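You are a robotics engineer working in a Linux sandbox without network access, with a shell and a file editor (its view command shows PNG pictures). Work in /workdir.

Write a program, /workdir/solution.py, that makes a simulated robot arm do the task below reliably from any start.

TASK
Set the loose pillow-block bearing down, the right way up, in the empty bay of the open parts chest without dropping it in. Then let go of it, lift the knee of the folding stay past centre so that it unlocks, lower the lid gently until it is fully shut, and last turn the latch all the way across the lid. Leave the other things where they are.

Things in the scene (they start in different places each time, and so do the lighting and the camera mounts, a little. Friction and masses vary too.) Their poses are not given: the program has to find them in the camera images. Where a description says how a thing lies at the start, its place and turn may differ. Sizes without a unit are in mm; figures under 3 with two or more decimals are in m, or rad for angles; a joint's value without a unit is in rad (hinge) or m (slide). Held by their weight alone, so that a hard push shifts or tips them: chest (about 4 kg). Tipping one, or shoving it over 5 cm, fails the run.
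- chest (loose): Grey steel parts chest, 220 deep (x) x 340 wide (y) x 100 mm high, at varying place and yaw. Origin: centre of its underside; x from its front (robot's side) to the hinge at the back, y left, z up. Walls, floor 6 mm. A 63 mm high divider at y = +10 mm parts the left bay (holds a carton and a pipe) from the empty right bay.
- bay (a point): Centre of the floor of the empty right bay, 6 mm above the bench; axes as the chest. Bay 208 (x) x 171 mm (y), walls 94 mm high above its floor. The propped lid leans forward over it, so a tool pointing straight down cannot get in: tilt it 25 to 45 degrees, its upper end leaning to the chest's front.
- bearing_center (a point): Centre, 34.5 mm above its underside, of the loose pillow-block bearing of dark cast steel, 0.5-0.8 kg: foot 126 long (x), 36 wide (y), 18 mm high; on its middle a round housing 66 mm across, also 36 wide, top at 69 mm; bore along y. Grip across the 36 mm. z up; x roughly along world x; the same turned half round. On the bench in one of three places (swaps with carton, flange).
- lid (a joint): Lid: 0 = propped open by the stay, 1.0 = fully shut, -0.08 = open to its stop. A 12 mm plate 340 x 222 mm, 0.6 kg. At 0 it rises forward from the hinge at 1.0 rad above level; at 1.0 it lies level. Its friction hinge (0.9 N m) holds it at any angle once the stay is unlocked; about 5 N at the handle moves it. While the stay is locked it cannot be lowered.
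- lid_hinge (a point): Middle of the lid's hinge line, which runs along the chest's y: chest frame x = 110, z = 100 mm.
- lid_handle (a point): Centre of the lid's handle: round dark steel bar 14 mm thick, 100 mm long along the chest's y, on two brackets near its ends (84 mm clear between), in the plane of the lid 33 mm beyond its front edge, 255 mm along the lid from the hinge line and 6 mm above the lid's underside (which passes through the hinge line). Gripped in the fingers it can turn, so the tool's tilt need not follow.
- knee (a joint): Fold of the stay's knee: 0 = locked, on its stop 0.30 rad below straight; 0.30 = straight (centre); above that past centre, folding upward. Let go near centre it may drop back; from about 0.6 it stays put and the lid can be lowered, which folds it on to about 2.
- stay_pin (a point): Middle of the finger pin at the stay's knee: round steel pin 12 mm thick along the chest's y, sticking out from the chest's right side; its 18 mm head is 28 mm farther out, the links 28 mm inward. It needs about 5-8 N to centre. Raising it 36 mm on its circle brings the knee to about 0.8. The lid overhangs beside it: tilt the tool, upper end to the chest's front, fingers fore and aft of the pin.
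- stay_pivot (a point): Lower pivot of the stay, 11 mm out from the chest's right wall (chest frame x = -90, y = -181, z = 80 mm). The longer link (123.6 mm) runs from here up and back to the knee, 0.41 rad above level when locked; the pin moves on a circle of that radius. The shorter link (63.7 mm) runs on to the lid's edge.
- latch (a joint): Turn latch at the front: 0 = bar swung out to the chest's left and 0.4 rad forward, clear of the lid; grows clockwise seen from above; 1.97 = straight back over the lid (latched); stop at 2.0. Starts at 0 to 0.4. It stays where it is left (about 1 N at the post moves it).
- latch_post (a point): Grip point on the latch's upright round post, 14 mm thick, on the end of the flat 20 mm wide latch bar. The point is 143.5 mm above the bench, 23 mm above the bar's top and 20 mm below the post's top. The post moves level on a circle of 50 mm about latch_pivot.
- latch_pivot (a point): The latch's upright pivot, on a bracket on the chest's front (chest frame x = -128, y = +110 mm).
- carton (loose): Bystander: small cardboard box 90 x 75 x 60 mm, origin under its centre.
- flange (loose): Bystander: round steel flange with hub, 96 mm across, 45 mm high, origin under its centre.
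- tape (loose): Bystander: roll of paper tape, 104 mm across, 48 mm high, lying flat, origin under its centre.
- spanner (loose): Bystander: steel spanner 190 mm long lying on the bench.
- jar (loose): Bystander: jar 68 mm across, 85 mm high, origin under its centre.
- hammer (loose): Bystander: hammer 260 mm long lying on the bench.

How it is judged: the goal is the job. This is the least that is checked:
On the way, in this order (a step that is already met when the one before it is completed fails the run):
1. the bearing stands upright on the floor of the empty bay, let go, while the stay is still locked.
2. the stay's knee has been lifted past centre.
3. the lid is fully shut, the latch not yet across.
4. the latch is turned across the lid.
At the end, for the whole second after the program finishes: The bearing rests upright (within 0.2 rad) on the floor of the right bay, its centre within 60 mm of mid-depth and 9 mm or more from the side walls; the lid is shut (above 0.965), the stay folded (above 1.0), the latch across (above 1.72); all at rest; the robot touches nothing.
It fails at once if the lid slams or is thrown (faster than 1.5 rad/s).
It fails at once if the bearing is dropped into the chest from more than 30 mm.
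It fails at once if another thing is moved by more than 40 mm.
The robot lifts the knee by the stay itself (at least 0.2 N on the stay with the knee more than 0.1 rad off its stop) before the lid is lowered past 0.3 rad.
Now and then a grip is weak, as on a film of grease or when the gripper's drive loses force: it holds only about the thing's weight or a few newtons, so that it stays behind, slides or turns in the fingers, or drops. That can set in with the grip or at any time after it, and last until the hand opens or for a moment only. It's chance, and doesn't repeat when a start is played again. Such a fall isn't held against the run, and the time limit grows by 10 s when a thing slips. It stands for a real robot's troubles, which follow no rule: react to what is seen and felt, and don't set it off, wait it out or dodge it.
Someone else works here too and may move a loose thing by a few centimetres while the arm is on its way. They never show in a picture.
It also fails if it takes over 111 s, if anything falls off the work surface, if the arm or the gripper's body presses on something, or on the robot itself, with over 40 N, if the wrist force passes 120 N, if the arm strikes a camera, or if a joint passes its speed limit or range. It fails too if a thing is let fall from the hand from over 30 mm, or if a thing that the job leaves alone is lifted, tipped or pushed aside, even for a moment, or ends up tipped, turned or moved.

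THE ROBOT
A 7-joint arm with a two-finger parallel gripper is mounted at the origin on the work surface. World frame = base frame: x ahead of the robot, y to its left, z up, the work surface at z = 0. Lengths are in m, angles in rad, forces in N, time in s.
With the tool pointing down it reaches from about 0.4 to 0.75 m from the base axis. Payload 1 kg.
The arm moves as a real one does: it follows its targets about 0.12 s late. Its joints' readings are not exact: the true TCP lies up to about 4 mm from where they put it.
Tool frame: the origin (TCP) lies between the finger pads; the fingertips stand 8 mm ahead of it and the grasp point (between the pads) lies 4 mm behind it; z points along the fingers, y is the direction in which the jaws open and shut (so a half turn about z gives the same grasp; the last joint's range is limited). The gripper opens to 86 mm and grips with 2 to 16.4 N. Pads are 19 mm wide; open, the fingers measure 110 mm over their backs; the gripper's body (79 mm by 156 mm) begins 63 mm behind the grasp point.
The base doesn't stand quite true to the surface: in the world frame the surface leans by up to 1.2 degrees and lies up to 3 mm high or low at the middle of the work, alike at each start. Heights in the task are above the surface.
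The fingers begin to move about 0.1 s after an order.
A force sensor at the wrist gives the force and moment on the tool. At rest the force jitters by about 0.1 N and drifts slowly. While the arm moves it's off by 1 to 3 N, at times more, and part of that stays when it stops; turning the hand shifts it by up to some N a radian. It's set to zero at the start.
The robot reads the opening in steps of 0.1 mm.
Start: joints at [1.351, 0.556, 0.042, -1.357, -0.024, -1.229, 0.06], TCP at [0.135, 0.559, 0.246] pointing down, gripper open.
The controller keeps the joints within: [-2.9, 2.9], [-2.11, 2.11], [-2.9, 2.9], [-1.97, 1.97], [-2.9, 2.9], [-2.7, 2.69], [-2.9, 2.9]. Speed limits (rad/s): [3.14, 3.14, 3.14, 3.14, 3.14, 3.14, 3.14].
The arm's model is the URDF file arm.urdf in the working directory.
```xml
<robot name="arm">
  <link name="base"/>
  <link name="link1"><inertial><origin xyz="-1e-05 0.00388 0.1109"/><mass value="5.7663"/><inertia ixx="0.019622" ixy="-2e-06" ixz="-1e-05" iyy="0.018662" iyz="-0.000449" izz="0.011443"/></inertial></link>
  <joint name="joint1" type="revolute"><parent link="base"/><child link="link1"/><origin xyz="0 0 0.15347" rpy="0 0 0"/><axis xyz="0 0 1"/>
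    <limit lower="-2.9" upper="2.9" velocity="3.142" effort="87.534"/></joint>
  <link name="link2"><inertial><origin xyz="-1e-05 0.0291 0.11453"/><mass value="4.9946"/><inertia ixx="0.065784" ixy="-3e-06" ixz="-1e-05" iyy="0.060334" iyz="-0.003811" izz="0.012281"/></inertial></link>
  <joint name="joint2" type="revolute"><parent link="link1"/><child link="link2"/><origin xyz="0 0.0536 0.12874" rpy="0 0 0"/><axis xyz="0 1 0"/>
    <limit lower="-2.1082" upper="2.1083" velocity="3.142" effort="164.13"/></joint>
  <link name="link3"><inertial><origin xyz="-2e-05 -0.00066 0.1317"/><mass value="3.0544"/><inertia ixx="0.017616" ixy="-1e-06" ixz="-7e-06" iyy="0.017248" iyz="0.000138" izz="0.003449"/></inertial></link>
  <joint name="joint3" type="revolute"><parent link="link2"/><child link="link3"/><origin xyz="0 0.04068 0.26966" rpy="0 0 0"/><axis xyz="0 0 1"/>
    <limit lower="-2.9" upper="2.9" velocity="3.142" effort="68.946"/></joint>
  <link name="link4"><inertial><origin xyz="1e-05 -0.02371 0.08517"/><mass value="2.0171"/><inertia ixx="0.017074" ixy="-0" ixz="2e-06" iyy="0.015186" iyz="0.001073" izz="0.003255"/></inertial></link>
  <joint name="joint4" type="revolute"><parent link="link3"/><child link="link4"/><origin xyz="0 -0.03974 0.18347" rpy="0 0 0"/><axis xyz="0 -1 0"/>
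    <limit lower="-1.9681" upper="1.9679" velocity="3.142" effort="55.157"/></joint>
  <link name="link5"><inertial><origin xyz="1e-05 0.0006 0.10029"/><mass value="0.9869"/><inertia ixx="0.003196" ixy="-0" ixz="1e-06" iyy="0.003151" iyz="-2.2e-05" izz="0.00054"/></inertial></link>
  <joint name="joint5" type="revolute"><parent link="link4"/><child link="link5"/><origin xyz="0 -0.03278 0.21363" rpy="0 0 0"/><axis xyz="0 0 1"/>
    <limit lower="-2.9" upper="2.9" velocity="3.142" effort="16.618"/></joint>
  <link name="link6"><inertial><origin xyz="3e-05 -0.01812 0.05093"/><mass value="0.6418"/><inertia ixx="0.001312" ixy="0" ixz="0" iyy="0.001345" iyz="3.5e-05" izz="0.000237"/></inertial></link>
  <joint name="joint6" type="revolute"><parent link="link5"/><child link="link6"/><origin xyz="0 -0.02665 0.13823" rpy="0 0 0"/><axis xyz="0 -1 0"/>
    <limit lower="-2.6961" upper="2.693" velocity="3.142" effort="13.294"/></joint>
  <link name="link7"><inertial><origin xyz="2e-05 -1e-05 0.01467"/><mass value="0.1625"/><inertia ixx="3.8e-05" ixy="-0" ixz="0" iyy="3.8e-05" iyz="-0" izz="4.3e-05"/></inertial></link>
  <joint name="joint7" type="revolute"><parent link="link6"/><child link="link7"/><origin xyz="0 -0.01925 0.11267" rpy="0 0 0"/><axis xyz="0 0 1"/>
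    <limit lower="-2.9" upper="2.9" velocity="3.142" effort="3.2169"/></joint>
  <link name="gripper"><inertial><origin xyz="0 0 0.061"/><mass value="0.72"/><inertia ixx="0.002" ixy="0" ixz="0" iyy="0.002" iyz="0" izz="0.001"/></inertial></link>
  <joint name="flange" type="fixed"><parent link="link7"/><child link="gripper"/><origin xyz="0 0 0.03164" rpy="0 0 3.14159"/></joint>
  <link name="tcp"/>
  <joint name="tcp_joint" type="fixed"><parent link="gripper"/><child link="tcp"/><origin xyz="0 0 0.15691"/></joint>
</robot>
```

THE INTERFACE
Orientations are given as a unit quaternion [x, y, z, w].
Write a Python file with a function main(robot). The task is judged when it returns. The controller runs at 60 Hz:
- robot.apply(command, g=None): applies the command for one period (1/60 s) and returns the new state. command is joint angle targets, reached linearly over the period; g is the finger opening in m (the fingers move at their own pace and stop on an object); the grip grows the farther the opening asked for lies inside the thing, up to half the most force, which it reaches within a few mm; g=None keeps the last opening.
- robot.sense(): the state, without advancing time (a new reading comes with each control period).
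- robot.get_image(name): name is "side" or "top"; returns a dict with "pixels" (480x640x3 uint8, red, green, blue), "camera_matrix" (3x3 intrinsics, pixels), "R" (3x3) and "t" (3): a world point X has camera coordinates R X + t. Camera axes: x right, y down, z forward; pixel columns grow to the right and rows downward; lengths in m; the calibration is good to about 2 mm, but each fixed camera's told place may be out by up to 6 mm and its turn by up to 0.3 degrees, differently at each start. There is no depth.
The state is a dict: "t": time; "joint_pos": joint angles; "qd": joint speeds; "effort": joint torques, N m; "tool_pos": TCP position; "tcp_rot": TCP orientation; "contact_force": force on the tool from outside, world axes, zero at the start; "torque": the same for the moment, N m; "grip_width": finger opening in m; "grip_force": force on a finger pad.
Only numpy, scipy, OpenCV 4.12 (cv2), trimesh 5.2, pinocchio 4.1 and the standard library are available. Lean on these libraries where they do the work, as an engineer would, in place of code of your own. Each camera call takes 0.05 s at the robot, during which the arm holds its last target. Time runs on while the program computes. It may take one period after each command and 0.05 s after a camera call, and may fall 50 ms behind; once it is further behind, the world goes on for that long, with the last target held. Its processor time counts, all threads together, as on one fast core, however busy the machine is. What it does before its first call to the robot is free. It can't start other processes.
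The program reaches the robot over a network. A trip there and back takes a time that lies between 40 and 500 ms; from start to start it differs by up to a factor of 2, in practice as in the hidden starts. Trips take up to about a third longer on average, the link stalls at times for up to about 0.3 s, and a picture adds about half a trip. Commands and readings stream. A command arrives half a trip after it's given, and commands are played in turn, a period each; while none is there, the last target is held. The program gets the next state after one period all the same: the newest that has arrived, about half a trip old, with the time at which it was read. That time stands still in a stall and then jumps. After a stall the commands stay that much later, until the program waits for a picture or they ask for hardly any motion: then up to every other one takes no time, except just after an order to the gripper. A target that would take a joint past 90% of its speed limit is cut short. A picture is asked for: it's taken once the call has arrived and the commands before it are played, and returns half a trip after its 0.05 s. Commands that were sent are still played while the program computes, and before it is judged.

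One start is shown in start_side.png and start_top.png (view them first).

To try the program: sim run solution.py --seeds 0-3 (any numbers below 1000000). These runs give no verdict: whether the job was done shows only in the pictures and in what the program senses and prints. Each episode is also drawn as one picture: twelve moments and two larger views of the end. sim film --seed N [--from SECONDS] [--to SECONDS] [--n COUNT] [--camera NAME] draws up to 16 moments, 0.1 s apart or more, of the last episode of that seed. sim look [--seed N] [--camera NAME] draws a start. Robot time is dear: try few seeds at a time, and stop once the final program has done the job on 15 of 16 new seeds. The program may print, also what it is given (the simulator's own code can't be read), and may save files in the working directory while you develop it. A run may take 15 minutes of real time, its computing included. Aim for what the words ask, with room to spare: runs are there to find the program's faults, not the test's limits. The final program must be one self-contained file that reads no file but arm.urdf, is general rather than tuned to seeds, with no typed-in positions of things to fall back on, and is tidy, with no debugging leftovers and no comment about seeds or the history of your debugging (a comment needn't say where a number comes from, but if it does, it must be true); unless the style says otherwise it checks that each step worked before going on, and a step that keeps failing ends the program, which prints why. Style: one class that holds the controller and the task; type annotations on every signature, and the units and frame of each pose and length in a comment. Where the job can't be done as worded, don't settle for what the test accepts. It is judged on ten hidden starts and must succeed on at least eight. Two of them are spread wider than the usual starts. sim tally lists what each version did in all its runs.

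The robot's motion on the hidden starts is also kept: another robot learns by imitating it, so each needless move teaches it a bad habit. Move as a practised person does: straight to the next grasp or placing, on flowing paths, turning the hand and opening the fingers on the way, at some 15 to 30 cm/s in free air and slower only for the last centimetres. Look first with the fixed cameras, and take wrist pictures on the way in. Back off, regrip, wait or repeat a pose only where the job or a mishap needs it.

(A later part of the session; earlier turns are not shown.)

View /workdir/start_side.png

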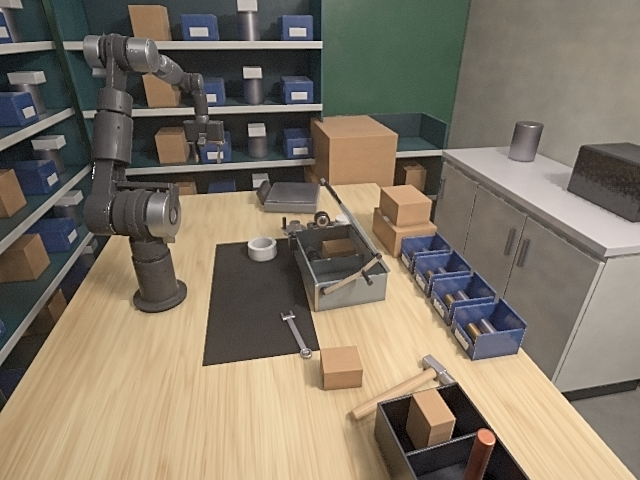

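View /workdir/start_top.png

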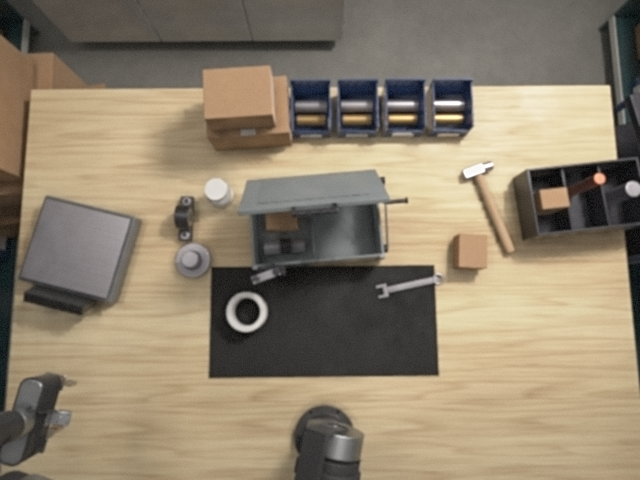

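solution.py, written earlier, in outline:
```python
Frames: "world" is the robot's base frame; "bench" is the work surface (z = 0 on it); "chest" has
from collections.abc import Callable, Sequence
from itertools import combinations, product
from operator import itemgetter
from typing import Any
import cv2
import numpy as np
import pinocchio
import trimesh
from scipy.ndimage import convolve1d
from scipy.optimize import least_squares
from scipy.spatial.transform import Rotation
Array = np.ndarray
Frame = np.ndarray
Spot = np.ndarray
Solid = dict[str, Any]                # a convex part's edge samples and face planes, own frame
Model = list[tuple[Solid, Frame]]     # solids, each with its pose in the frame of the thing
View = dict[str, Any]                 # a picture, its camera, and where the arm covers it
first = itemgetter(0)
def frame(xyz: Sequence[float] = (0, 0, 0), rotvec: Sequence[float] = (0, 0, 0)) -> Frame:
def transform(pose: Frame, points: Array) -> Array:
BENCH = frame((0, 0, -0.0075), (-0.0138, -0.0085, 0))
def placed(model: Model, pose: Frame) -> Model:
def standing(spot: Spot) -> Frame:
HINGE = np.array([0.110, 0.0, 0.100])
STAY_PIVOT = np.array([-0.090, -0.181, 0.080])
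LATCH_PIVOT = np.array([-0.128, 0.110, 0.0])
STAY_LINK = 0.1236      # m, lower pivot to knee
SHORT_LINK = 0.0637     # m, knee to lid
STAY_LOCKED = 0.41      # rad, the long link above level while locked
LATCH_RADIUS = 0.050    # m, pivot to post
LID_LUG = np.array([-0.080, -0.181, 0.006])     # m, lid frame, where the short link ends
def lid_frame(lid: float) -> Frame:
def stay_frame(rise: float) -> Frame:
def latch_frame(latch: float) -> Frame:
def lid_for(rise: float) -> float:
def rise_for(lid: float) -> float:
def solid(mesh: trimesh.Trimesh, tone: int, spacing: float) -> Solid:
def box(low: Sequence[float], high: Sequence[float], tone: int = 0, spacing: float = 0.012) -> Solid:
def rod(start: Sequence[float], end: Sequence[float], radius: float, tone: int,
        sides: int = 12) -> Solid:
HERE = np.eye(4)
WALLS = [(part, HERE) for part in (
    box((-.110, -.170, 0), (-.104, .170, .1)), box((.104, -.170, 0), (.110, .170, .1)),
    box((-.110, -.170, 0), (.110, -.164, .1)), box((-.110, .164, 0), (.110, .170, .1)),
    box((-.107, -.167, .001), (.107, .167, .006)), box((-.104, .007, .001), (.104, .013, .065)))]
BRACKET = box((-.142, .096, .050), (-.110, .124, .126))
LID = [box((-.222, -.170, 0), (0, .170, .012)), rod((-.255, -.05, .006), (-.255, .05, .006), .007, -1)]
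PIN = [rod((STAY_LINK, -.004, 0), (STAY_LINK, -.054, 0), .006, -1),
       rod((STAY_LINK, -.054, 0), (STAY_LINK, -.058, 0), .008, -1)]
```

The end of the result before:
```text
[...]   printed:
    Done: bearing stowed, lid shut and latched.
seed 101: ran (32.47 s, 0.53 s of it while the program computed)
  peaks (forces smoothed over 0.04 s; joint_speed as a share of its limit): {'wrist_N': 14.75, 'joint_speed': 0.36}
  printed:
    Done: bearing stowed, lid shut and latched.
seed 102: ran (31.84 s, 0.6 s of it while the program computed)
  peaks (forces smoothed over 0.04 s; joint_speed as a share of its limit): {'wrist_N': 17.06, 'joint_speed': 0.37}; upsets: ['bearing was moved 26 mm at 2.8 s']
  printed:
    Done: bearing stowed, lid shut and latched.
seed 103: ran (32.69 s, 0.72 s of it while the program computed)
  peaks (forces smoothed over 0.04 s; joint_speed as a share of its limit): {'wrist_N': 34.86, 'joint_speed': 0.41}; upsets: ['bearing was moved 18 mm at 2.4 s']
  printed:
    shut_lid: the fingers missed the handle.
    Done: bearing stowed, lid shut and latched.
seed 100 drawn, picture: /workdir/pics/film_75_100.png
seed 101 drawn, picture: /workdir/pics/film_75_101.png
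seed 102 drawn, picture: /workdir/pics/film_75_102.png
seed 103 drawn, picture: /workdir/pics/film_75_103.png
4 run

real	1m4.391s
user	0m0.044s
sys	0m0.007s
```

```bash
cd /workdir && sim film --seed 103 --from 17 --to 26 --n 16 --camera side; cat dev/pl.py
```

View /workdir/pics/film_75_103.png

```text
picture: /workdir/pics/part_1_103.png
import sys,pickle,cv2,numpy as np,builtins
sys.path.insert(0,'.');import solution as S
def plot(fn,a=0,b=None):
    log,ims,ev=pickle.load(open(fn,'rb'));b=b or len(log);L=log[a:b]
    g=lambda k:np.array([l[2][k] for l in L])
    cmd=np.array([S.tool_frame(l[3])[:3,3] for l in L])
    P=[('force',g('contact_force'),15),('torque',g('torque'),1.5),('width/order mm/gripN*5',np.c_[g('grip_width')*1e3,[l[1]*1e3 for l in L],g('grip_force')*5],90),('z cm',np.c_[g('tool_pos')[:,2],cmd[:,2]]*100,40),('err mm',(g('tool_pos')-cmd)*1e3,10)]
    W,H=1900,230;im=np.full((H*len(P),W,3),255,np.uint8)
    for i,(n,Y,m) in enumerate(P):
        sym=i in(0,1,4);y=lambda v:(i*H+H*(1-np.clip((v+m)/2/m if sym else v/m,0,1))).astype(int)
        for v in np.linspace(-m if sym else 0,m,7): cv2.line(im,(0,int(y(v))),(W,int(y(v))),(225,)*3);cv2.putText(im,'%.1f'%v,(0,int(y(v))),0,.4,(0,0,0))
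        for j in range(Y.shape[1]): cv2.polylines(im,[np.c_[np.arange(len(L))*W//len(L),y(Y[:,j])].astype(np.int32)],False,[(0,0,255),(0,160,0),(255,0,0)][j])
        cv2.putText(im,n,(50,i*H+20),0,.6,(0,0,0))
    for k,e in ev:
        if a<=k<b:x=(k-a)*W//len(L);cv2.line(im,(x,0),(x,H*len(P)),(150,)*3);cv2.putText(im,f'{e[0]} {k}',(x,40+(k%3)*15),0,.45,(0,0,0))
    cv2.imwrite('pics/p.png',im)
if __name__=='__main__':plot(sys.argv[1],*map(int,sys.argv[2:]))
```

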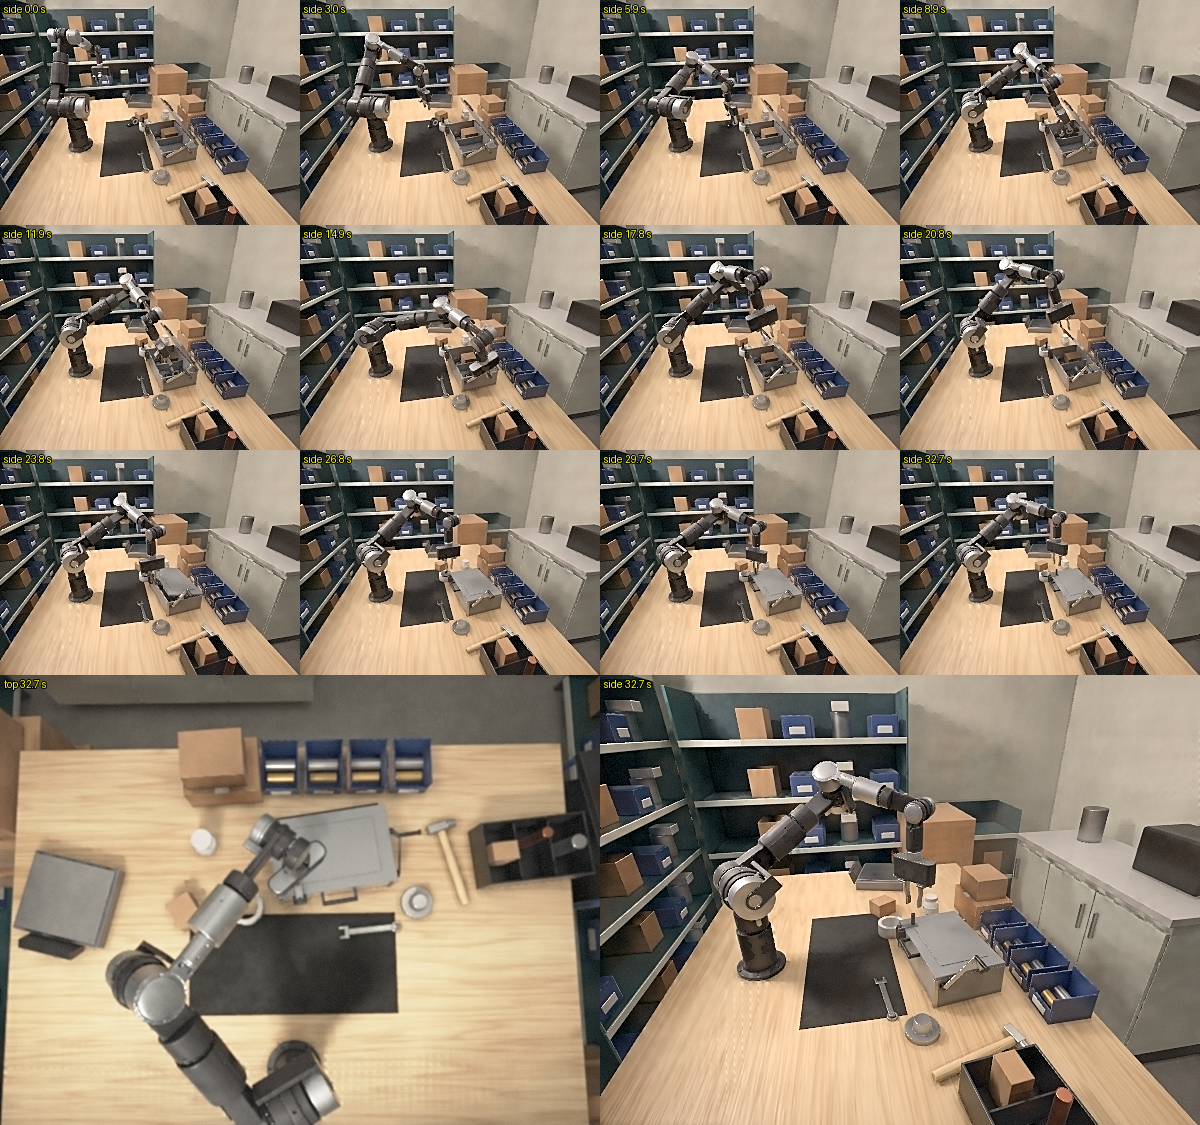

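View /workdir/pics/part_1_103.png

```bash
cd /workdir && sim run dev/wrap.py --seeds 103 && python3 dev/pl.py $(ls -t runs/*.pkl | head -1)
```

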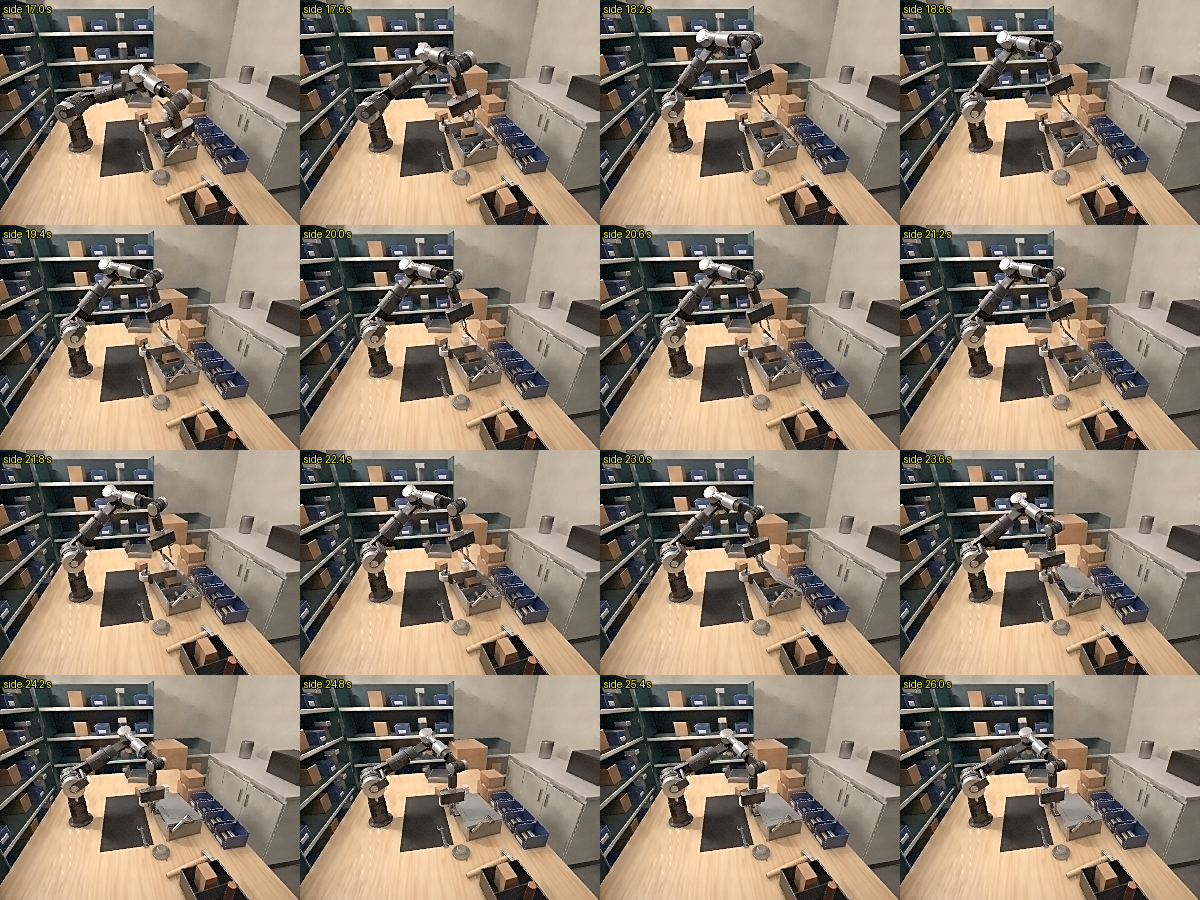

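```text
seed 103: ran (32.98 s, 0.88 s of it while the program computed)
  peaks (forces smoothed over 0.04 s; joint_speed as a share of its limit): {'wrist_N': 33.01, 'joint_speed': 0.41}; upsets: ['bearing was moved 18 mm at 2.5 s']
  printed:
    0.0 #0 survey [ 0.5946 -0.1137  0.1082] 0.2 [0.3873 0.223  0.4584] 0.4428
    3.4 #144 relook [ 0.0027 -0.0201  0.0857] 0.3224
    3.4 #144 relook [-0.0001 -0.0198  0.0068] 0.3656
    3.4 #144 follow 0.6346
    5.9 #256 grip 0.0361 8.1606 [-0.7402 -0.5744 -0.3983] [-0.0001 -0.0002 -0.0001]
    10.6 #536 down [-0.2737 -0.0167 -1.8592] -6.0491 [0.0019 0.0001 0.0039]
    10.7 #545 follow 0.5573
    15.0 #785 grip 0.0117 8.1925 [-5.4316  0.9895 -2.5277] [-0.0027 -0.0007 -0.0014]
    16.3 #862 follow 0.5592
    16.3 #862 rise 0.665 0.0316
    20.0 #1067 grip 0.0005 3.5694 [-7.6236 -2.2565  4.3005] [-0.0056 -0.0052  0.0013]
    20.1 #1076 follow 0.3749
    20.1 #1076 followed [0.0239 0.0015 0.0413] 0.5512
    20.1 #1076 follow 0.6223
    20.1 #1076 lid 0.14
    shut_lid: the fingers missed the handle.
    22.3 #1175 grip 0.0137 8.201 [-11.385    0.7113   1.1694] [-0.0046 -0.0006 -0.0014]
    25.2 #1349 shut [-8.9272  0.9895  8.1498] -0.0133 [-0.0025  0.0002  0.006 ]
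    25.4 #1358 follow 0.5859
    25.4 #1358 lid 0.14
    28.5 #1526 grip 0.0137 8.1999 [-0.782   0.4363 -0.5975] [0.0005 0.0003 0.0003]
    30.5 #1647 latched [1.3071 4.3642 5.5169] [-0.0008  0.0008 -0.0002] 0.0137
    Done: bearing stowed, lid shut and latched.
    /workdir/runs/r226905_8715.pkl
seed 103 drawn, picture: /workdir/pics/film_76_103.png
1 run
```

```bash
cd /workdir && python3 dev/pl.py runs/r226905_8715.pkl 700 1400; python3 - <<'E'
import pickle,numpy as np,sys
sys.path.insert(0,'.');import solution as S
np.set_printoptions(precision=4,suppress=True,linewidth=170)
log,ims,ev=pickle.load(open('runs/r226905_8715.pkl','rb'))
ch=ev[0][1][1];T=np.linalg.inv(S.standing(ch))
for i in list(range(740,1080,5)):
    q,g,st,k=log[i];print(i,round(st['t'],2),S.transform(T,st['tool_pos']),S.transform(T,S.tool_frame(k)[:3,3]),T[:3,:3]@st['contact_force'],st['torque'],st['grip_width'])
E
```

View /workdir/pics/p.png

```text
740 14.27 [ 0.0164 -0.2163  0.14  ] [ 0.0246 -0.2111  0.1268] [-1.6453  0.3239 -0.5712] [-0.2122  0.3246 -0.0129] 0.037973
745 14.32 [ 0.0182 -0.2153  0.137 ] [ 0.025  -0.2109  0.1259] [-1.5302  1.1383 -0.0845] [-0.2167  0.32   -0.0156] 0.037973
750 14.43 [ 0.0215 -0.2132  0.1314] [ 0.0251 -0.2108  0.1258] [-1.853   0.0845 -0.7833] [-0.2263  0.3159 -0.0061] 0.037973
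755 14.53 [ 0.0236 -0.2115  0.1277] [ 0.0251 -0.2108  0.1258] [-1.3086  0.0703 -0.8939] [-0.2232  0.3167 -0.0082] 0.037973
760 14.61 [ 0.0244 -0.2111  0.1267] [ 0.0251 -0.2108  0.1258] [-0.9135 -0.2277 -0.4967] [-0.2241  0.3085 -0.0147] 0.037973
765 14.66 [ 0.0245 -0.2112  0.1263] [ 0.0251 -0.2108  0.1258] [-1.0871 -0.1804 -0.2996] [-0.2268  0.3034 -0.0127] 0.037973
770 14.78 [ 0.0247 -0.2112  0.1261] [ 0.0251 -0.2108  0.1258] [-1.3996  0.2799 -0.418 ] [-0.2201  0.3209 -0.0076] 0.034036
775 14.85 [ 0.0247 -0.2112  0.1261] [ 0.0251 -0.2108  0.1258] [-1.4744  0.1597 -0.3916] [-0.2194  0.3141 -0.0082] 0.024003
780 14.94 [ 0.022  -0.2112  0.1244] [ 0.0251 -0.2108  0.1258] [-5.7685  0.8754 -1.0428] [-0.1553  1.0623  0.2605] 0.011684
785 15.03 [ 0.0223 -0.2112  0.1245] [ 0.0251 -0.2108  0.1258] [-6.1461  0.7041 -3.1997] [-0.3184  1.3167  0.3031] 0.011684
790 15.1 [ 0.0233 -0.2111  0.1245] [ 0.025  -0.2108  0.126 ] [-4.5589  0.0879 -1.8251] [-0.3815  0.948   0.15  ] 0.011684
795 15.2 [ 0.0234 -0.2111  0.1245] [ 0.0244 -0.2108  0.1273] [-5.1765  0.302  -2.7591] [-0.4094  1.0296  0.1774] 0.011684
800 15.27 [ 0.0234 -0.2111  0.1245] [ 0.0229 -0.2108  0.1304] [-5.5406  0.1935 -2.9578] [-0.4311  1.1065  0.1916] 0.011684
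805 15.33 [ 0.0234 -0.2111  0.1245] [ 0.021  -0.2108  0.1341] [-5.6613  0.6243 -2.9213] [-0.3586  1.1307  0.2316] 0.011684
810 15.44 [ 0.0234 -0.2111  0.1245] [ 0.019  -0.2108  0.1377] [-5.8673  0.4424 -2.9239] [-0.413   1.1771  0.22  ] 0.011684
815 15.53 [ 0.0233 -0.2111  0.1246] [ 0.0169 -0.2108  0.1413] [-5.2855 -0.1488 -4.7829] [-0.6039  1.1961  0.1513] 0.011684
820 15.61 [ 0.0225 -0.2111  0.1263] [ 0.0147 -0.2108  0.1448] [-4.7723 -0.7124 -8.587 ] [-0.9282  1.2097  0.0112] 0.011684
825 15.69 [ 0.0201 -0.211   0.1319] [ 0.0123 -0.2108  0.1483] [-5.3389 -0.9026 -6.7808] [-0.8536  1.2226  0.0446] 0.011684
830 15.78 [ 0.0179 -0.2109  0.1393] [ 0.0098 -0.2108  0.1516] [-4.4639 -0.467  -6.522 ] [-0.7132  1.1658  0.1119] 0.011684
835 15.86 [ 0.0167 -0.2108  0.143 ] [ 0.0072 -0.2108  0.1549] [-4.2536 -1.2649 -6.6904] [-0.9191  1.0803 -0.0039] 0.011684
840 15.91 [ 0.0153 -0.2108  0.1451] [ 0.0047 -0.2108  0.1579] [-3.2474 -0.3607 -8.3655] [-0.9219  1.016  -0.0266] 0.011684
845 16.02 [ 0.0117 -0.2108  0.15  ] [ 0.0033 -0.2108  0.1596] [-3.0001 -2.5584 -8.9152] [-1.046   1.0119 -0.1187] 0.011684
850 16.11 [ 0.0092 -0.2108  0.1532] [ 0.003  -0.2108  0.1599] [-2.8127 -2.3336 -9.6148] [-1.1282  0.9486 -0.191 ] 0.011684
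855 16.18 [ 0.0069 -0.2108  0.1561] [ 0.003  -0.2108  0.1599] [ -3.0357  -2.9907 -10.1531] [-1.2333  0.9556 -0.2315] 0.011684
860 16.27 [ 0.0049 -0.2108  0.1584] [ 0.003  -0.2108  0.1599] [-2.2893 -2.8029 -9.5774] [-1.3291  0.9861 -0.2658] 0.011684
865 16.63 [ 0.0057 -0.2072  0.1632] [ 0.003  -0.2108  0.1599] [-1.0897  1.0452 -1.7556] [-0.2609  0.3432 -0.0215] 0.036576
870 16.71 [ 0.0049 -0.209   0.1639] [ 0.0027 -0.211   0.1604] [-1.8273 -0.1246 -0.2128] [-0.2497  0.3341 -0.0202] 0.037719
875 16.8 [ 0.006  -0.2077  0.1632] [ 0.0015 -0.2118  0.1628] [-0.8205  0.2664 -1.1342] [-0.2064  0.312  -0.0031] 0.037973
880 16.89 [ 0.0051 -0.2091  0.1635] [-0.0012 -0.2137  0.1684] [-2.0998  0.2161 -0.4842] [-0.2214  0.2976 -0.0227] 0.037973
885 16.97 [ 0.0038 -0.2101  0.1628] [-0.0056 -0.216   0.1768] [-2.0917  0.3222 -0.9187] [-0.2284  0.3254 -0.0122] 0.037973
890 17.03 [ 0.0029 -0.2108  0.1625] [-0.0122 -0.2169  0.1883] [-1.3319  0.638  -0.6969] [-0.2157  0.3084 -0.0017] 0.037973
895 17.14 [-0.0017 -0.2124  0.1643] [-0.0219 -0.2151  0.2036] [-2.0235  1.041  -2.0776] [-0.2274  0.3393 -0.0011] 0.037973
900 17.23 [-0.0075 -0.216   0.1724] [-0.0339 -0.2113  0.2218] [-1.1677  0.0991 -0.07  ] [-0.2486  0.3246 -0.0139] 0.037973
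905 17.31 [-0.0138 -0.2184  0.1853] [-0.0466 -0.207   0.2408] [-1.1173 -0.6114 -2.0069] [-0.2654  0.3027 -0.043 ] 0.037973
910 17.39 [-0.0225 -0.2173  0.2016] [-0.0593 -0.2025  0.2599] [-0.6366  1.2127 -0.7527] [-0.2019  0.2705 -0.023 ] 0.037973
915 17.47 [-0.034  -0.216   0.2179] [-0.0706 -0.1969  0.2782] [-1.492  -0.6346 -1.3541] [-0.2374  0.3112 -0.0157] 0.037973
920 17.55 [-0.0464 -0.212   0.2375] [-0.0773 -0.1868  0.294 ] [-1.5856  1.132  -0.3337] [-0.193   0.3027 -0.0142] 0.037973
925 17.62 [-0.0557 -0.2078  0.2532] [-0.0778 -0.171   0.3066] [-1.4114  0.169  -0.8154] [-0.1552  0.2804 -0.0163] 0.037973
930 17.73 [-0.0716 -0.2006  0.2775] [-0.0742 -0.1514  0.317 ] [-1.4609  0.2173 -0.7252] [-0.1731  0.2977 -0.014 ] 0.037973
935 17.81 [-0.0795 -0.192   0.2935] [-0.0698 -0.1309  0.327 ] [-3.0382 -1.8853  0.6903] [-0.1985  0.307  -0.0276] 0.037973
940 17.89 [-0.0805 -0.1766  0.3067] [-0.0653 -0.1104  0.3369] [-2.6587  1.1881 -1.4195] [-0.1716  0.3023 -0.0301] 0.037973
945 17.98 [-0.0763 -0.1567  0.3178] [-0.0608 -0.0898  0.3469] [-1.4478 -0.9862 -0.7942] [-0.0935  0.232  -0.0133] 0.037973
950 18.05 [-0.0733 -0.1396  0.3258] [-0.0563 -0.0695  0.3565] [-1.1639 -0.3991 -0.685 ] [-0.1218  0.2802 -0.0209] 0.037973
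955 18.14 [-0.0684 -0.1169  0.337 ] [-0.0522 -0.0504  0.3633] [-2.8162 -0.3968  0.5271] [-0.088   0.2666 -0.0221] 0.037973
960 18.15 [-0.0679 -0.1147  0.338 ] [-0.0487 -0.0338  0.3643] [-2.9478 -1.0069  0.4587] [-0.0848  0.2693 -0.0229] 0.037973
965 18.15 [-0.0679 -0.1147  0.338 ] [-0.0459 -0.0199  0.3597] [-2.9478 -1.0069  0.4587] [-0.0848  0.2693 -0.0229] 0.037973
970 18.39 [-0.0536 -0.06    0.3638] [-0.0433 -0.009   0.3525] [0.0619 3.4955 0.1779] [0.1713 0.1628 0.055 ] 0.037973
975 18.48 [-0.057 -0.064  0.362] [-0.0404 -0.0024  0.3443] [-2.3037  0.2484 -0.1522] [-0.1139  0.3175 -0.0488] 0.037973
980 18.54 [-0.0584 -0.0657  0.3608] [-0.0374 -0.0002  0.3358] [-1.1134 -3.1715  0.4469] [-0.2004  0.2909 -0.0879] 0.037973
985 18.64 [-0.0541 -0.0488  0.3627] [-0.0348  0.      0.3284] [-1.8148 -0.0953  0.0922] [-0.0287  0.2904 -0.0238] 0.037973
990 18.73 [-0.0483 -0.0299  0.363 ] [-0.0328  0.      0.3226] [-2.0906  1.6946  1.5532] [ 0.0229  0.2327 -0.0039] 0.037973
995 18.81 [-0.0469 -0.0193  0.3579] [-0.0311  0.      0.3178] [-1.4988  0.0345  0.2298] [-0.0379  0.2931 -0.0341] 0.037973
1000 18.88 [-0.0446 -0.0094  0.3528] [-0.0296  0.      0.3137] [-2.4226  1.6251 -0.3945] [0.0589 0.2693 0.0055] 0.037973
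1005 18.98 [-0.0414 -0.005   0.3454] [-0.0286  0.      0.3109] [-1.2407  0.8819  0.1808] [-0.0241  0.266  -0.0335] 0.037973
1010 19.07 [-0.038  -0.002   0.3348] [-0.0283  0.      0.3099] [-2.827   0.9626 -1.7622] [ 0.0064  0.2856 -0.0107] 0.037973
1015 19.13 [-0.0356 -0.0016  0.3285] [-0.0282  0.      0.3097] [-0.6682 -0.2843 -0.3191] [-0.0157  0.2689 -0.0256] 0.037973
1020 19.23 [-0.0347 -0.0018  0.3226] [-0.0282  0.      0.3097] [-7.9884  2.1756 11.033 ] [0.2213 0.9689 0.0576] 0.037973
1025 19.32 [-0.0361 -0.0019  0.321 ] [-0.0282  0.      0.3097] [-14.4332   5.367   21.4943] [0.5612 2.0199 0.1439] 0.0381
1030 19.38 [-0.038  -0.0021  0.3191] [-0.0282  0.      0.3097] [-18.3839   5.6876  24.4384] [0.7064 2.6261 0.2003] 0.0381
1035 19.48 [-0.039  -0.0026  0.3172] [-0.0282  0.      0.3097] [-21.4802   5.1765  27.0242] [0.6887 2.9927 0.1995] 0.0381
1040 19.53 [-0.0382 -0.0032  0.3166] [-0.0282  0.      0.3097] [-20.3819   4.2     25.2938] [0.529  2.7884 0.1577] 0.0381
1045 19.65 [-0.038  -0.004   0.3154] [-0.0282  0.      0.3097] [-20.0727   2.6097  20.8469] [0.1245 2.769  0.0665] 0.033146999999999996
1050 19.7 [-0.0395 -0.0044  0.3142] [-0.0282  0.      0.3097] [-21.0471   2.4947  18.3961] [0.0629 3.0183 0.0682] 0.025527
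1055 19.8 [-0.0395 -0.0052  0.3119] [-0.0282  0.      0.3097] [-17.1582  -0.4466   9.6312] [-0.4067  2.5681 -0.0611] 0.008001
1060 19.89 [-0.035  -0.0048  0.3111] [-0.0282  0.      0.3097] [-8.6    -2.2828  5.4355] [-0.5063  1.3586 -0.1523] 0.0012699999999999999
1065 19.97 [-0.0343 -0.0046  0.311 ] [-0.0282  0.      0.3097] [-7.7256 -1.1844  4.1704] [-0.3561  1.1576 -0.1095] 0.000508
1070 20.06 [-0.0343 -0.0046  0.311 ] [-0.0282  0.      0.3097] [-8.3095 -1.4186  4.3205] [-0.4353  1.2082 -0.1338] 0.000508
1075 20.11 [-0.0343 -0.0046  0.311 ] [-0.0282  0.      0.3097] [-8.0805 -0.9484  4.2535] [-0.3697  1.1875 -0.1088] 0.000508
```

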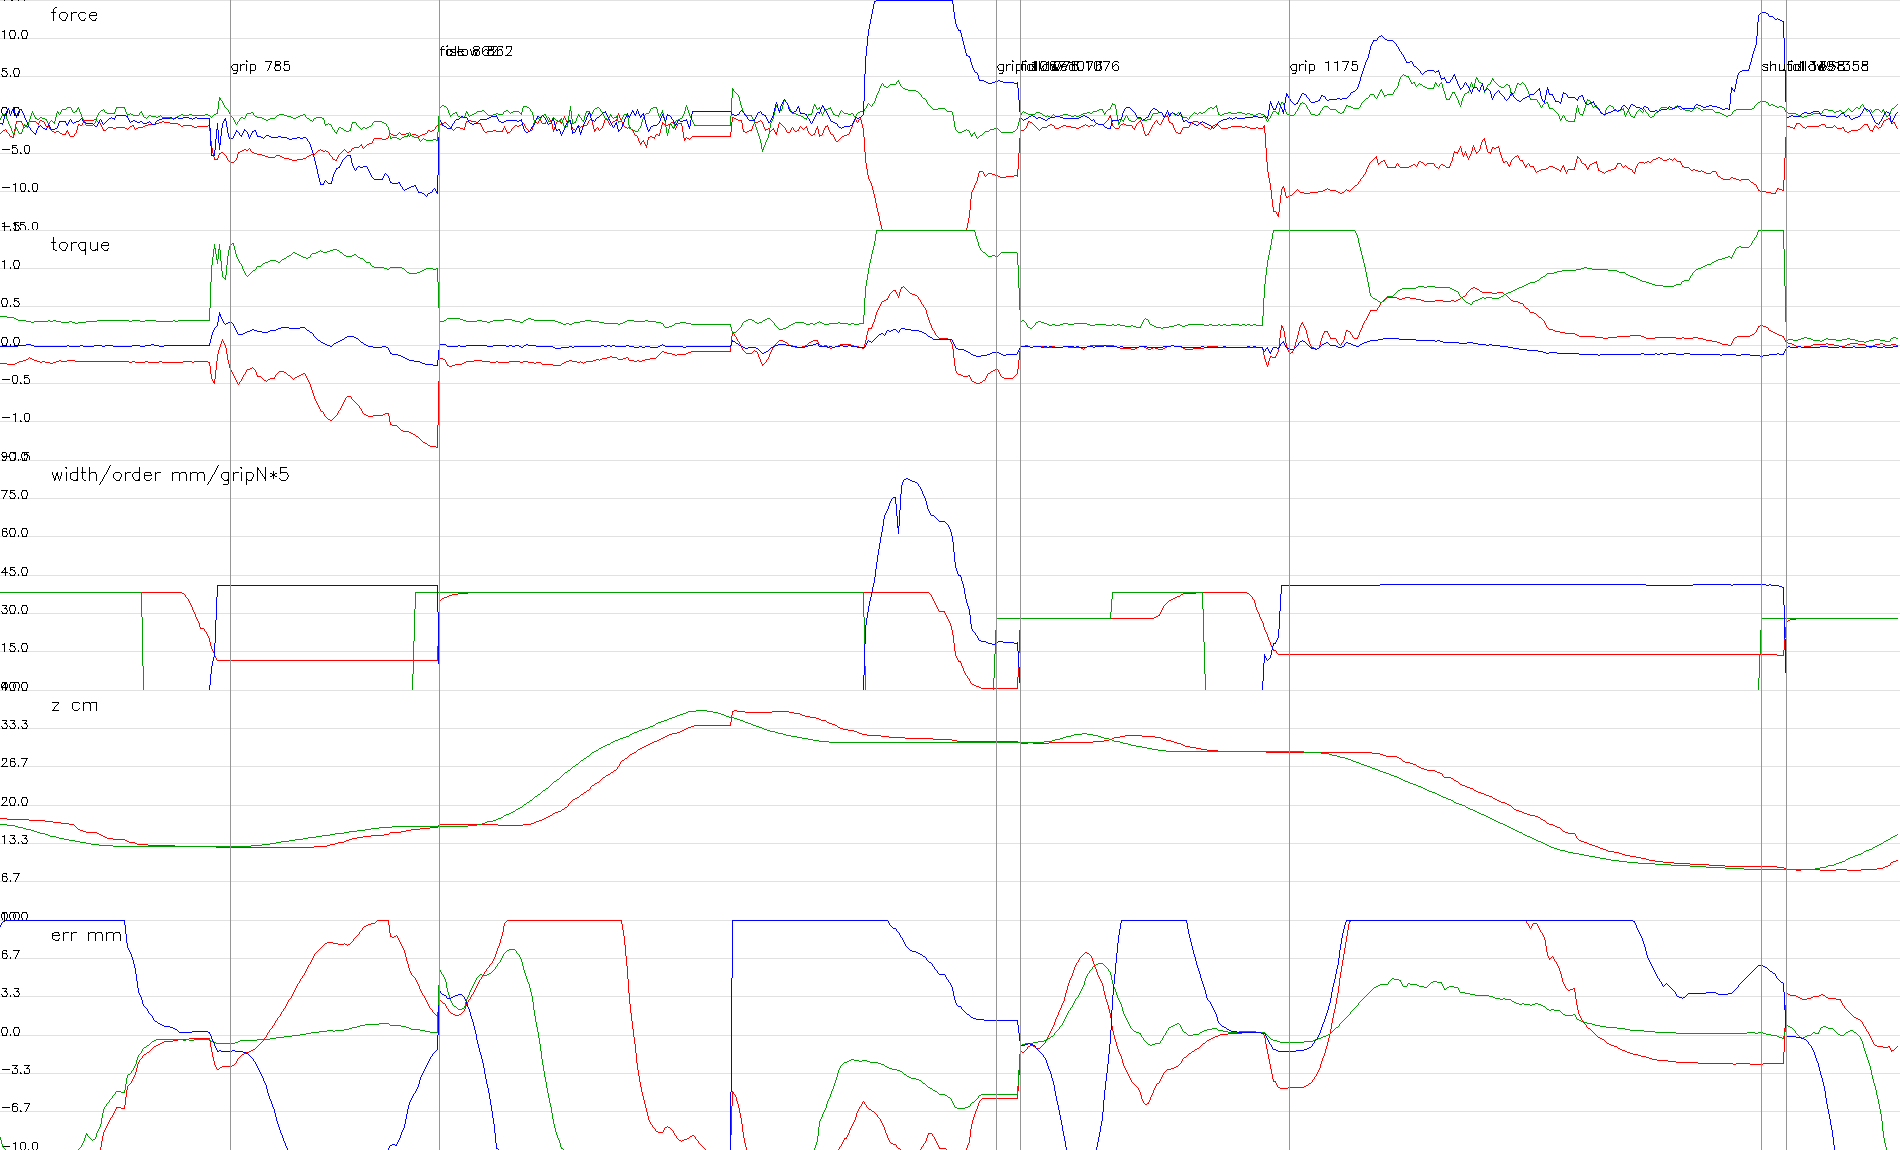

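```bash
cd /workdir && cat > dev/t6.py <<'E'
import pickle,numpy as np,sys,cv2,glob,builtins
sys.path.insert(0,'.');import solution as S
np.set_printoptions(precision=3,suppress=True,linewidth=190)
print([(round(r,3),round(S.lid_for(r),3)) for r in np.arange(.41,.86,.03)])
def views(fn):
    log,ims,ev=pickle.load(open(fn,'rb'))
    r=[(k,e) for k,e in ev if e[0]=='rise']
    if not r: return
    k,e=r[-1]
    c=[i for i in ims if i[2]==k and i[0]=='side']
    if not c or len(c[0])<13: return
    n,im,_,t,j,key,op,ch,be,fx,lid,rise,la=c[0]
    class R:
        def sense(s):return log[k-1][2]
        def get_image(s,n):return im
    T=S.ChestTask(R());T.joints,T.key,T.opening,T.chest,T.fixes=j,key,op,ch,fx
    g=[(kk,x) for kk,x in ev if x[0]=='grip' and kk>k][:1]
    return T,T.look('side')[0],im,e,g,log,k
if __name__=='__main__':
  for fn in sorted(glob.glob('runs/*.pkl')):
    try: o=views(fn)
    except Exception as x: print(fn,x);continue
    if not o: continue
    T,v,im,e,g,log,k=o;P=S.standing(T.chest);h=T.hand()
    R=np.arange(.41,.9,.015);m=[S.match([v],S.propped(r),P,h) for r in R]
    L=np.arange(-.06,.3,.01);ml=[S.match([v],[(p,S.lid_frame(l)) for p in S.LID],P,h+S.placed(S.WALLS,P)) for l in L]
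    mh=[S.match([v],[(p,S.lid_frame(l)) for p in S.LID[1:]],P,h) for l in L]
    p=S.transform(np.linalg.inv(P),log[k-1][2]['tool_pos'])
    print(fn,'read %.3f/%.3f'%tuple(e[1:3]),'best rise %.3f (%.2f) lid %.3f'%(R[np.argmax(m)],max(m),S.lid_for(R[np.argmax(m)])),'lidonly %.2f (%.2f)'%(L[np.argmax(ml)],max(ml)),'handle %.2f (%.2f)'%(L[np.argmax(mh)],max(mh)),p,g[0][1][3:] if g else '')
  T,v,im,e,g,log,k=views('runs/r226905_8715.pkl');P=S.standing(T.chest);out=[]
  for r in (None,.665,.77):
    big=cv2.resize(im['pixels'][:,:,::-1],None,fx=4,fy=4,interpolation=cv2.INTER_CUBIC)
    if r:
      pts,_,_=S.outline(v,S.WALLS+S.propped(r),P,T.hand())
      for u in S.project(v,S.transform(P,pts)): cv2.circle(big,tuple(((u+.5)*4).astype(int).tolist()),1,(0,0,255),-1)
    c=(S.project(v,S.transform(P,[0,0,.15]))*4).astype(int);out.append(big[c[1]-350:c[1]+380,c[0]-300:c[0]+330])
  cv2.imwrite('pics/g.png',np.hstack(out))
E
python3 dev/t6.py
```

View /workdir/pics/g.png

```text
[(np.float64(0.41), -0.0), (np.float64(0.44), -0.012), (np.float64(0.47), -0.02), (np.float64(0.5), -0.023), (np.float64(0.53), -0.022), (np.float64(0.56), -0.018), (np.float64(0.59), -0.009), (np.float64(0.62), 0.004), (np.float64(0.65), 0.021), (np.float64(0.68), 0.043), (np.float64(0.71), 0.069), (np.float64(0.74), 0.101), (np.float64(0.77), 0.139), (np.float64(0.8), 0.185), (np.float64(0.83), 0.243), (np.float64(0.86), 0.321)]
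runs/r224594_5422.pkl read 0.845/0.395 best rise 0.740 (0.51) lid 0.101 lidonly 0.00 (0.45) handle 0.29 (0.00) [ 0.004 -0.208  0.16 ] 
runs/r224605_5423.pkl read 0.695/0.375 best rise 0.710 (0.49) lid 0.069 lidonly 0.06 (0.45) handle -0.05 (0.09) [ 0.004 -0.209  0.16 ] 
runs/r224832_7186.pkl read 0.725/0.084 best rise 0.710 (0.55) lid 0.069 lidonly 0.07 (0.58) handle -0.01 (0.11) [ 0.006 -0.21   0.158] (array([ 2.431, -1.671,  0.044]), array([ 0.001, -0.   ,  0.001]))
runs/r224834_7187.pkl read 0.725/0.084 best rise 0.725 (0.56) lid 0.084 lidonly 0.07 (0.56) handle -0.03 (0.42) [ 0.005 -0.21   0.16 ] (array([ 0.256, -1.11 , -0.73 ]), array([ 0.001, -0.   ,  0.001]))
runs/r224835_7189.pkl read 0.740/0.101 best rise 0.725 (0.54) lid 0.084 lidonly 0.01 (0.46) handle -0.06 (0.00) [ 0.006 -0.21   0.158] (array([ 4.196, -1.019, -2.419]), array([ 0.002, -0.   ,  0.   ]))
runs/r224836_7191.pkl read 0.710/0.069 best rise 0.710 (0.46) lid 0.069 lidonly 0.07 (0.42) handle 0.25 (0.22) [ 0.008 -0.21   0.156] (array([-2.38 ,  3.815,  1.853]), array([-0.002,  0.   , -0.   ]))
runs/r224952_11153.pkl read 0.740/0.101 best rise 0.740 (0.53) lid 0.101 lidonly 0.09 (0.41) handle 0.29 (0.08) [ 0.009 -0.21   0.152] (array([-2.474,  0.392,  0.723]), array([-0.001, -0.   , -0.   ]))
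runs/r224953_11151.pkl read 0.725/0.084 best rise 0.755 (0.52) lid 0.119 lidonly 0.12 (0.50) handle 0.03 (0.32) [ 0.005 -0.21   0.158] (array([-0.322,  0.112,  1.088]), array([-0.001, -0.   ,  0.   ]))
runs/r224954_11154.pkl read 0.740/0.101 best rise 0.770 (0.58) lid 0.139 lidonly 0.13 (0.57) handle 0.03 (0.43) [ 0.005 -0.21   0.16 ] (array([ 4.166, -1.721, -2.72 ]), array([ 0.002, -0.001,  0.001]))
runs/r224979_12365.pkl read 0.680/0.043 best rise 0.710 (0.56) lid 0.069 lidonly 0.07 (0.46) handle -0.03 (0.18) [ 0.009 -0.21   0.156] (array([-10.418,   4.018,   4.738]), array([-0.004,  0.   , -0.001]))
runs/r225005_13287.pkl read 0.725/0.084 best rise 0.710 (0.45) lid 0.069 lidonly 0.06 (0.47) handle -0.06 (0.32) [ 0.005 -0.21   0.16 ] (array([ 2.371, -1.568, -0.311]), array([ 0.001, -0.001,  0.001]))
runs/r225770_20458.pkl read 0.725/0.084 best rise 0.740 (0.56) lid 0.101 lidonly 0.11 (0.51) handle -0.01 (0.37) [ 0.003 -0.211  0.158] (array([-6.019,  1.956,  2.588]), array([-0.003, -0.   , -0.001]))
runs/r225771_20462.pkl read 0.710/0.069 best rise 0.710 (0.52) lid 0.069 lidonly -0.02 (0.44) handle -0.03 (0.03) [ 0.003 -0.211  0.158] (array([-8.017, -0.187,  3.646]), array([-0.004, -0.   , -0.002]))
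runs/r225773_20460.pkl read 0.725/0.084 best rise 0.725 (0.57) lid 0.084 lidonly 0.09 (0.44) handle 0.29 (0.08) [ 0.005 -0.211  0.157] (array([-4.335,  0.009,  1.224]), array([-0.001, -0.   , -0.   ]))
runs/r225776_20464.pkl read 0.725/0.084 best rise 0.725 (0.54) lid 0.084 lidonly 0.00 (0.43) handle -0.06 (0.00) [ 0.006 -0.211  0.155] (array([-9.099,  1.268,  4.147]), array([-0.005, -0.001, -0.001]))
runs/r225832_21726.pkl read 0.710/0.069 best rise 0.740 (0.58) lid 0.101 lidonly 0.13 (0.58) handle 0.01 (0.36) [ 0.004 -0.211  0.157] (array([-13.44 ,   0.92 ,   3.769]), array([-0.005, -0.   , -0.001]))
runs/r225842_21680.pkl read 0.725/0.084 best rise 0.725 (0.53) lid 0.084 lidonly 0.08 (0.43) handle 0.29 (0.06) [ 0.005 -0.211  0.157] (array([-2.14 , -0.305,  1.009]), array([-0.001, -0.   , -0.   ]))
runs/r226148_26357.pkl read 0.755/0.119 best rise 0.755 (0.54) lid 0.119 lidonly 0.12 (0.50) handle 0.01 (0.26) [ 0.008 -0.211  0.153] (array([ 2.978, -1.387, -3.077]), array([ 0.002, -0.   ,  0.   ]))
runs/r226229_29027.pkl read 0.740/0.101 best rise 0.740 (0.56) lid 0.101 lidonly 0.10 (0.55) handle 0.02 (0.39) [ 0.004 -0.21   0.159] (array([ 4.441, -0.476, -2.598]), array([0.002, 0.   , 0.001]))
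runs/r226289_30028.pkl read 0.755/0.119 best rise 0.755 (0.53) lid 0.119 lidonly 0.08 (0.36) handle 0.29 (0.01) [ 0.006 -0.211  0.155] (array([ 6.687,  0.403, -2.635]), array([ 0.002, -0.   ,  0.001]))
runs/r226522_31577.pkl read 0.755/0.119 best rise 0.755 (0.52) lid 0.119 lidonly -0.06 (0.54) handle -0.06 (0.44) [ 0.004 -0.211  0.157] (array([ 2.406, -0.172, -0.594]), array([ 0.001, -0.   ,  0.   ]))
runs/r226611_836.pkl read 0.725/0.084 best rise 0.725 (0.58) lid 0.084 lidonly -0.05 (0.56) handle -0.06 (0.40) [ 0.005 -0.21   0.157] (array([ 0.094, -0.011, -0.223]), array([ 0., -0.,  0.]))
runs/r226709_3191.pkl read 0.710/0.069 best rise 0.710 (0.57) lid 0.069 lidonly -0.03 (0.48) handle -0.03 (0.00) [ 0.004 -0.211  0.158] (array([-7.839,  1.669,  2.953]), array([-0.004,  0.   , -0.001]))
runs/r226905_8715.pkl read 0.665/0.032 best rise 0.665 (0.49) lid 0.032 lidonly 0.11 (0.33) handle 0.23 (0.10) [ 0.005 -0.211  0.159] (array([-7.624, -2.257,  4.3  ]), array([-0.006, -0.005,  0.001]))
/workdir/solution.py:88: RuntimeWarning: invalid value encountered in arccos
  angle = np.arctan2(dz, -dx) + np.arccos((lug ** 2 + span ** 2 - SHORT_LINK ** 2) / (2 * lug * span))
```

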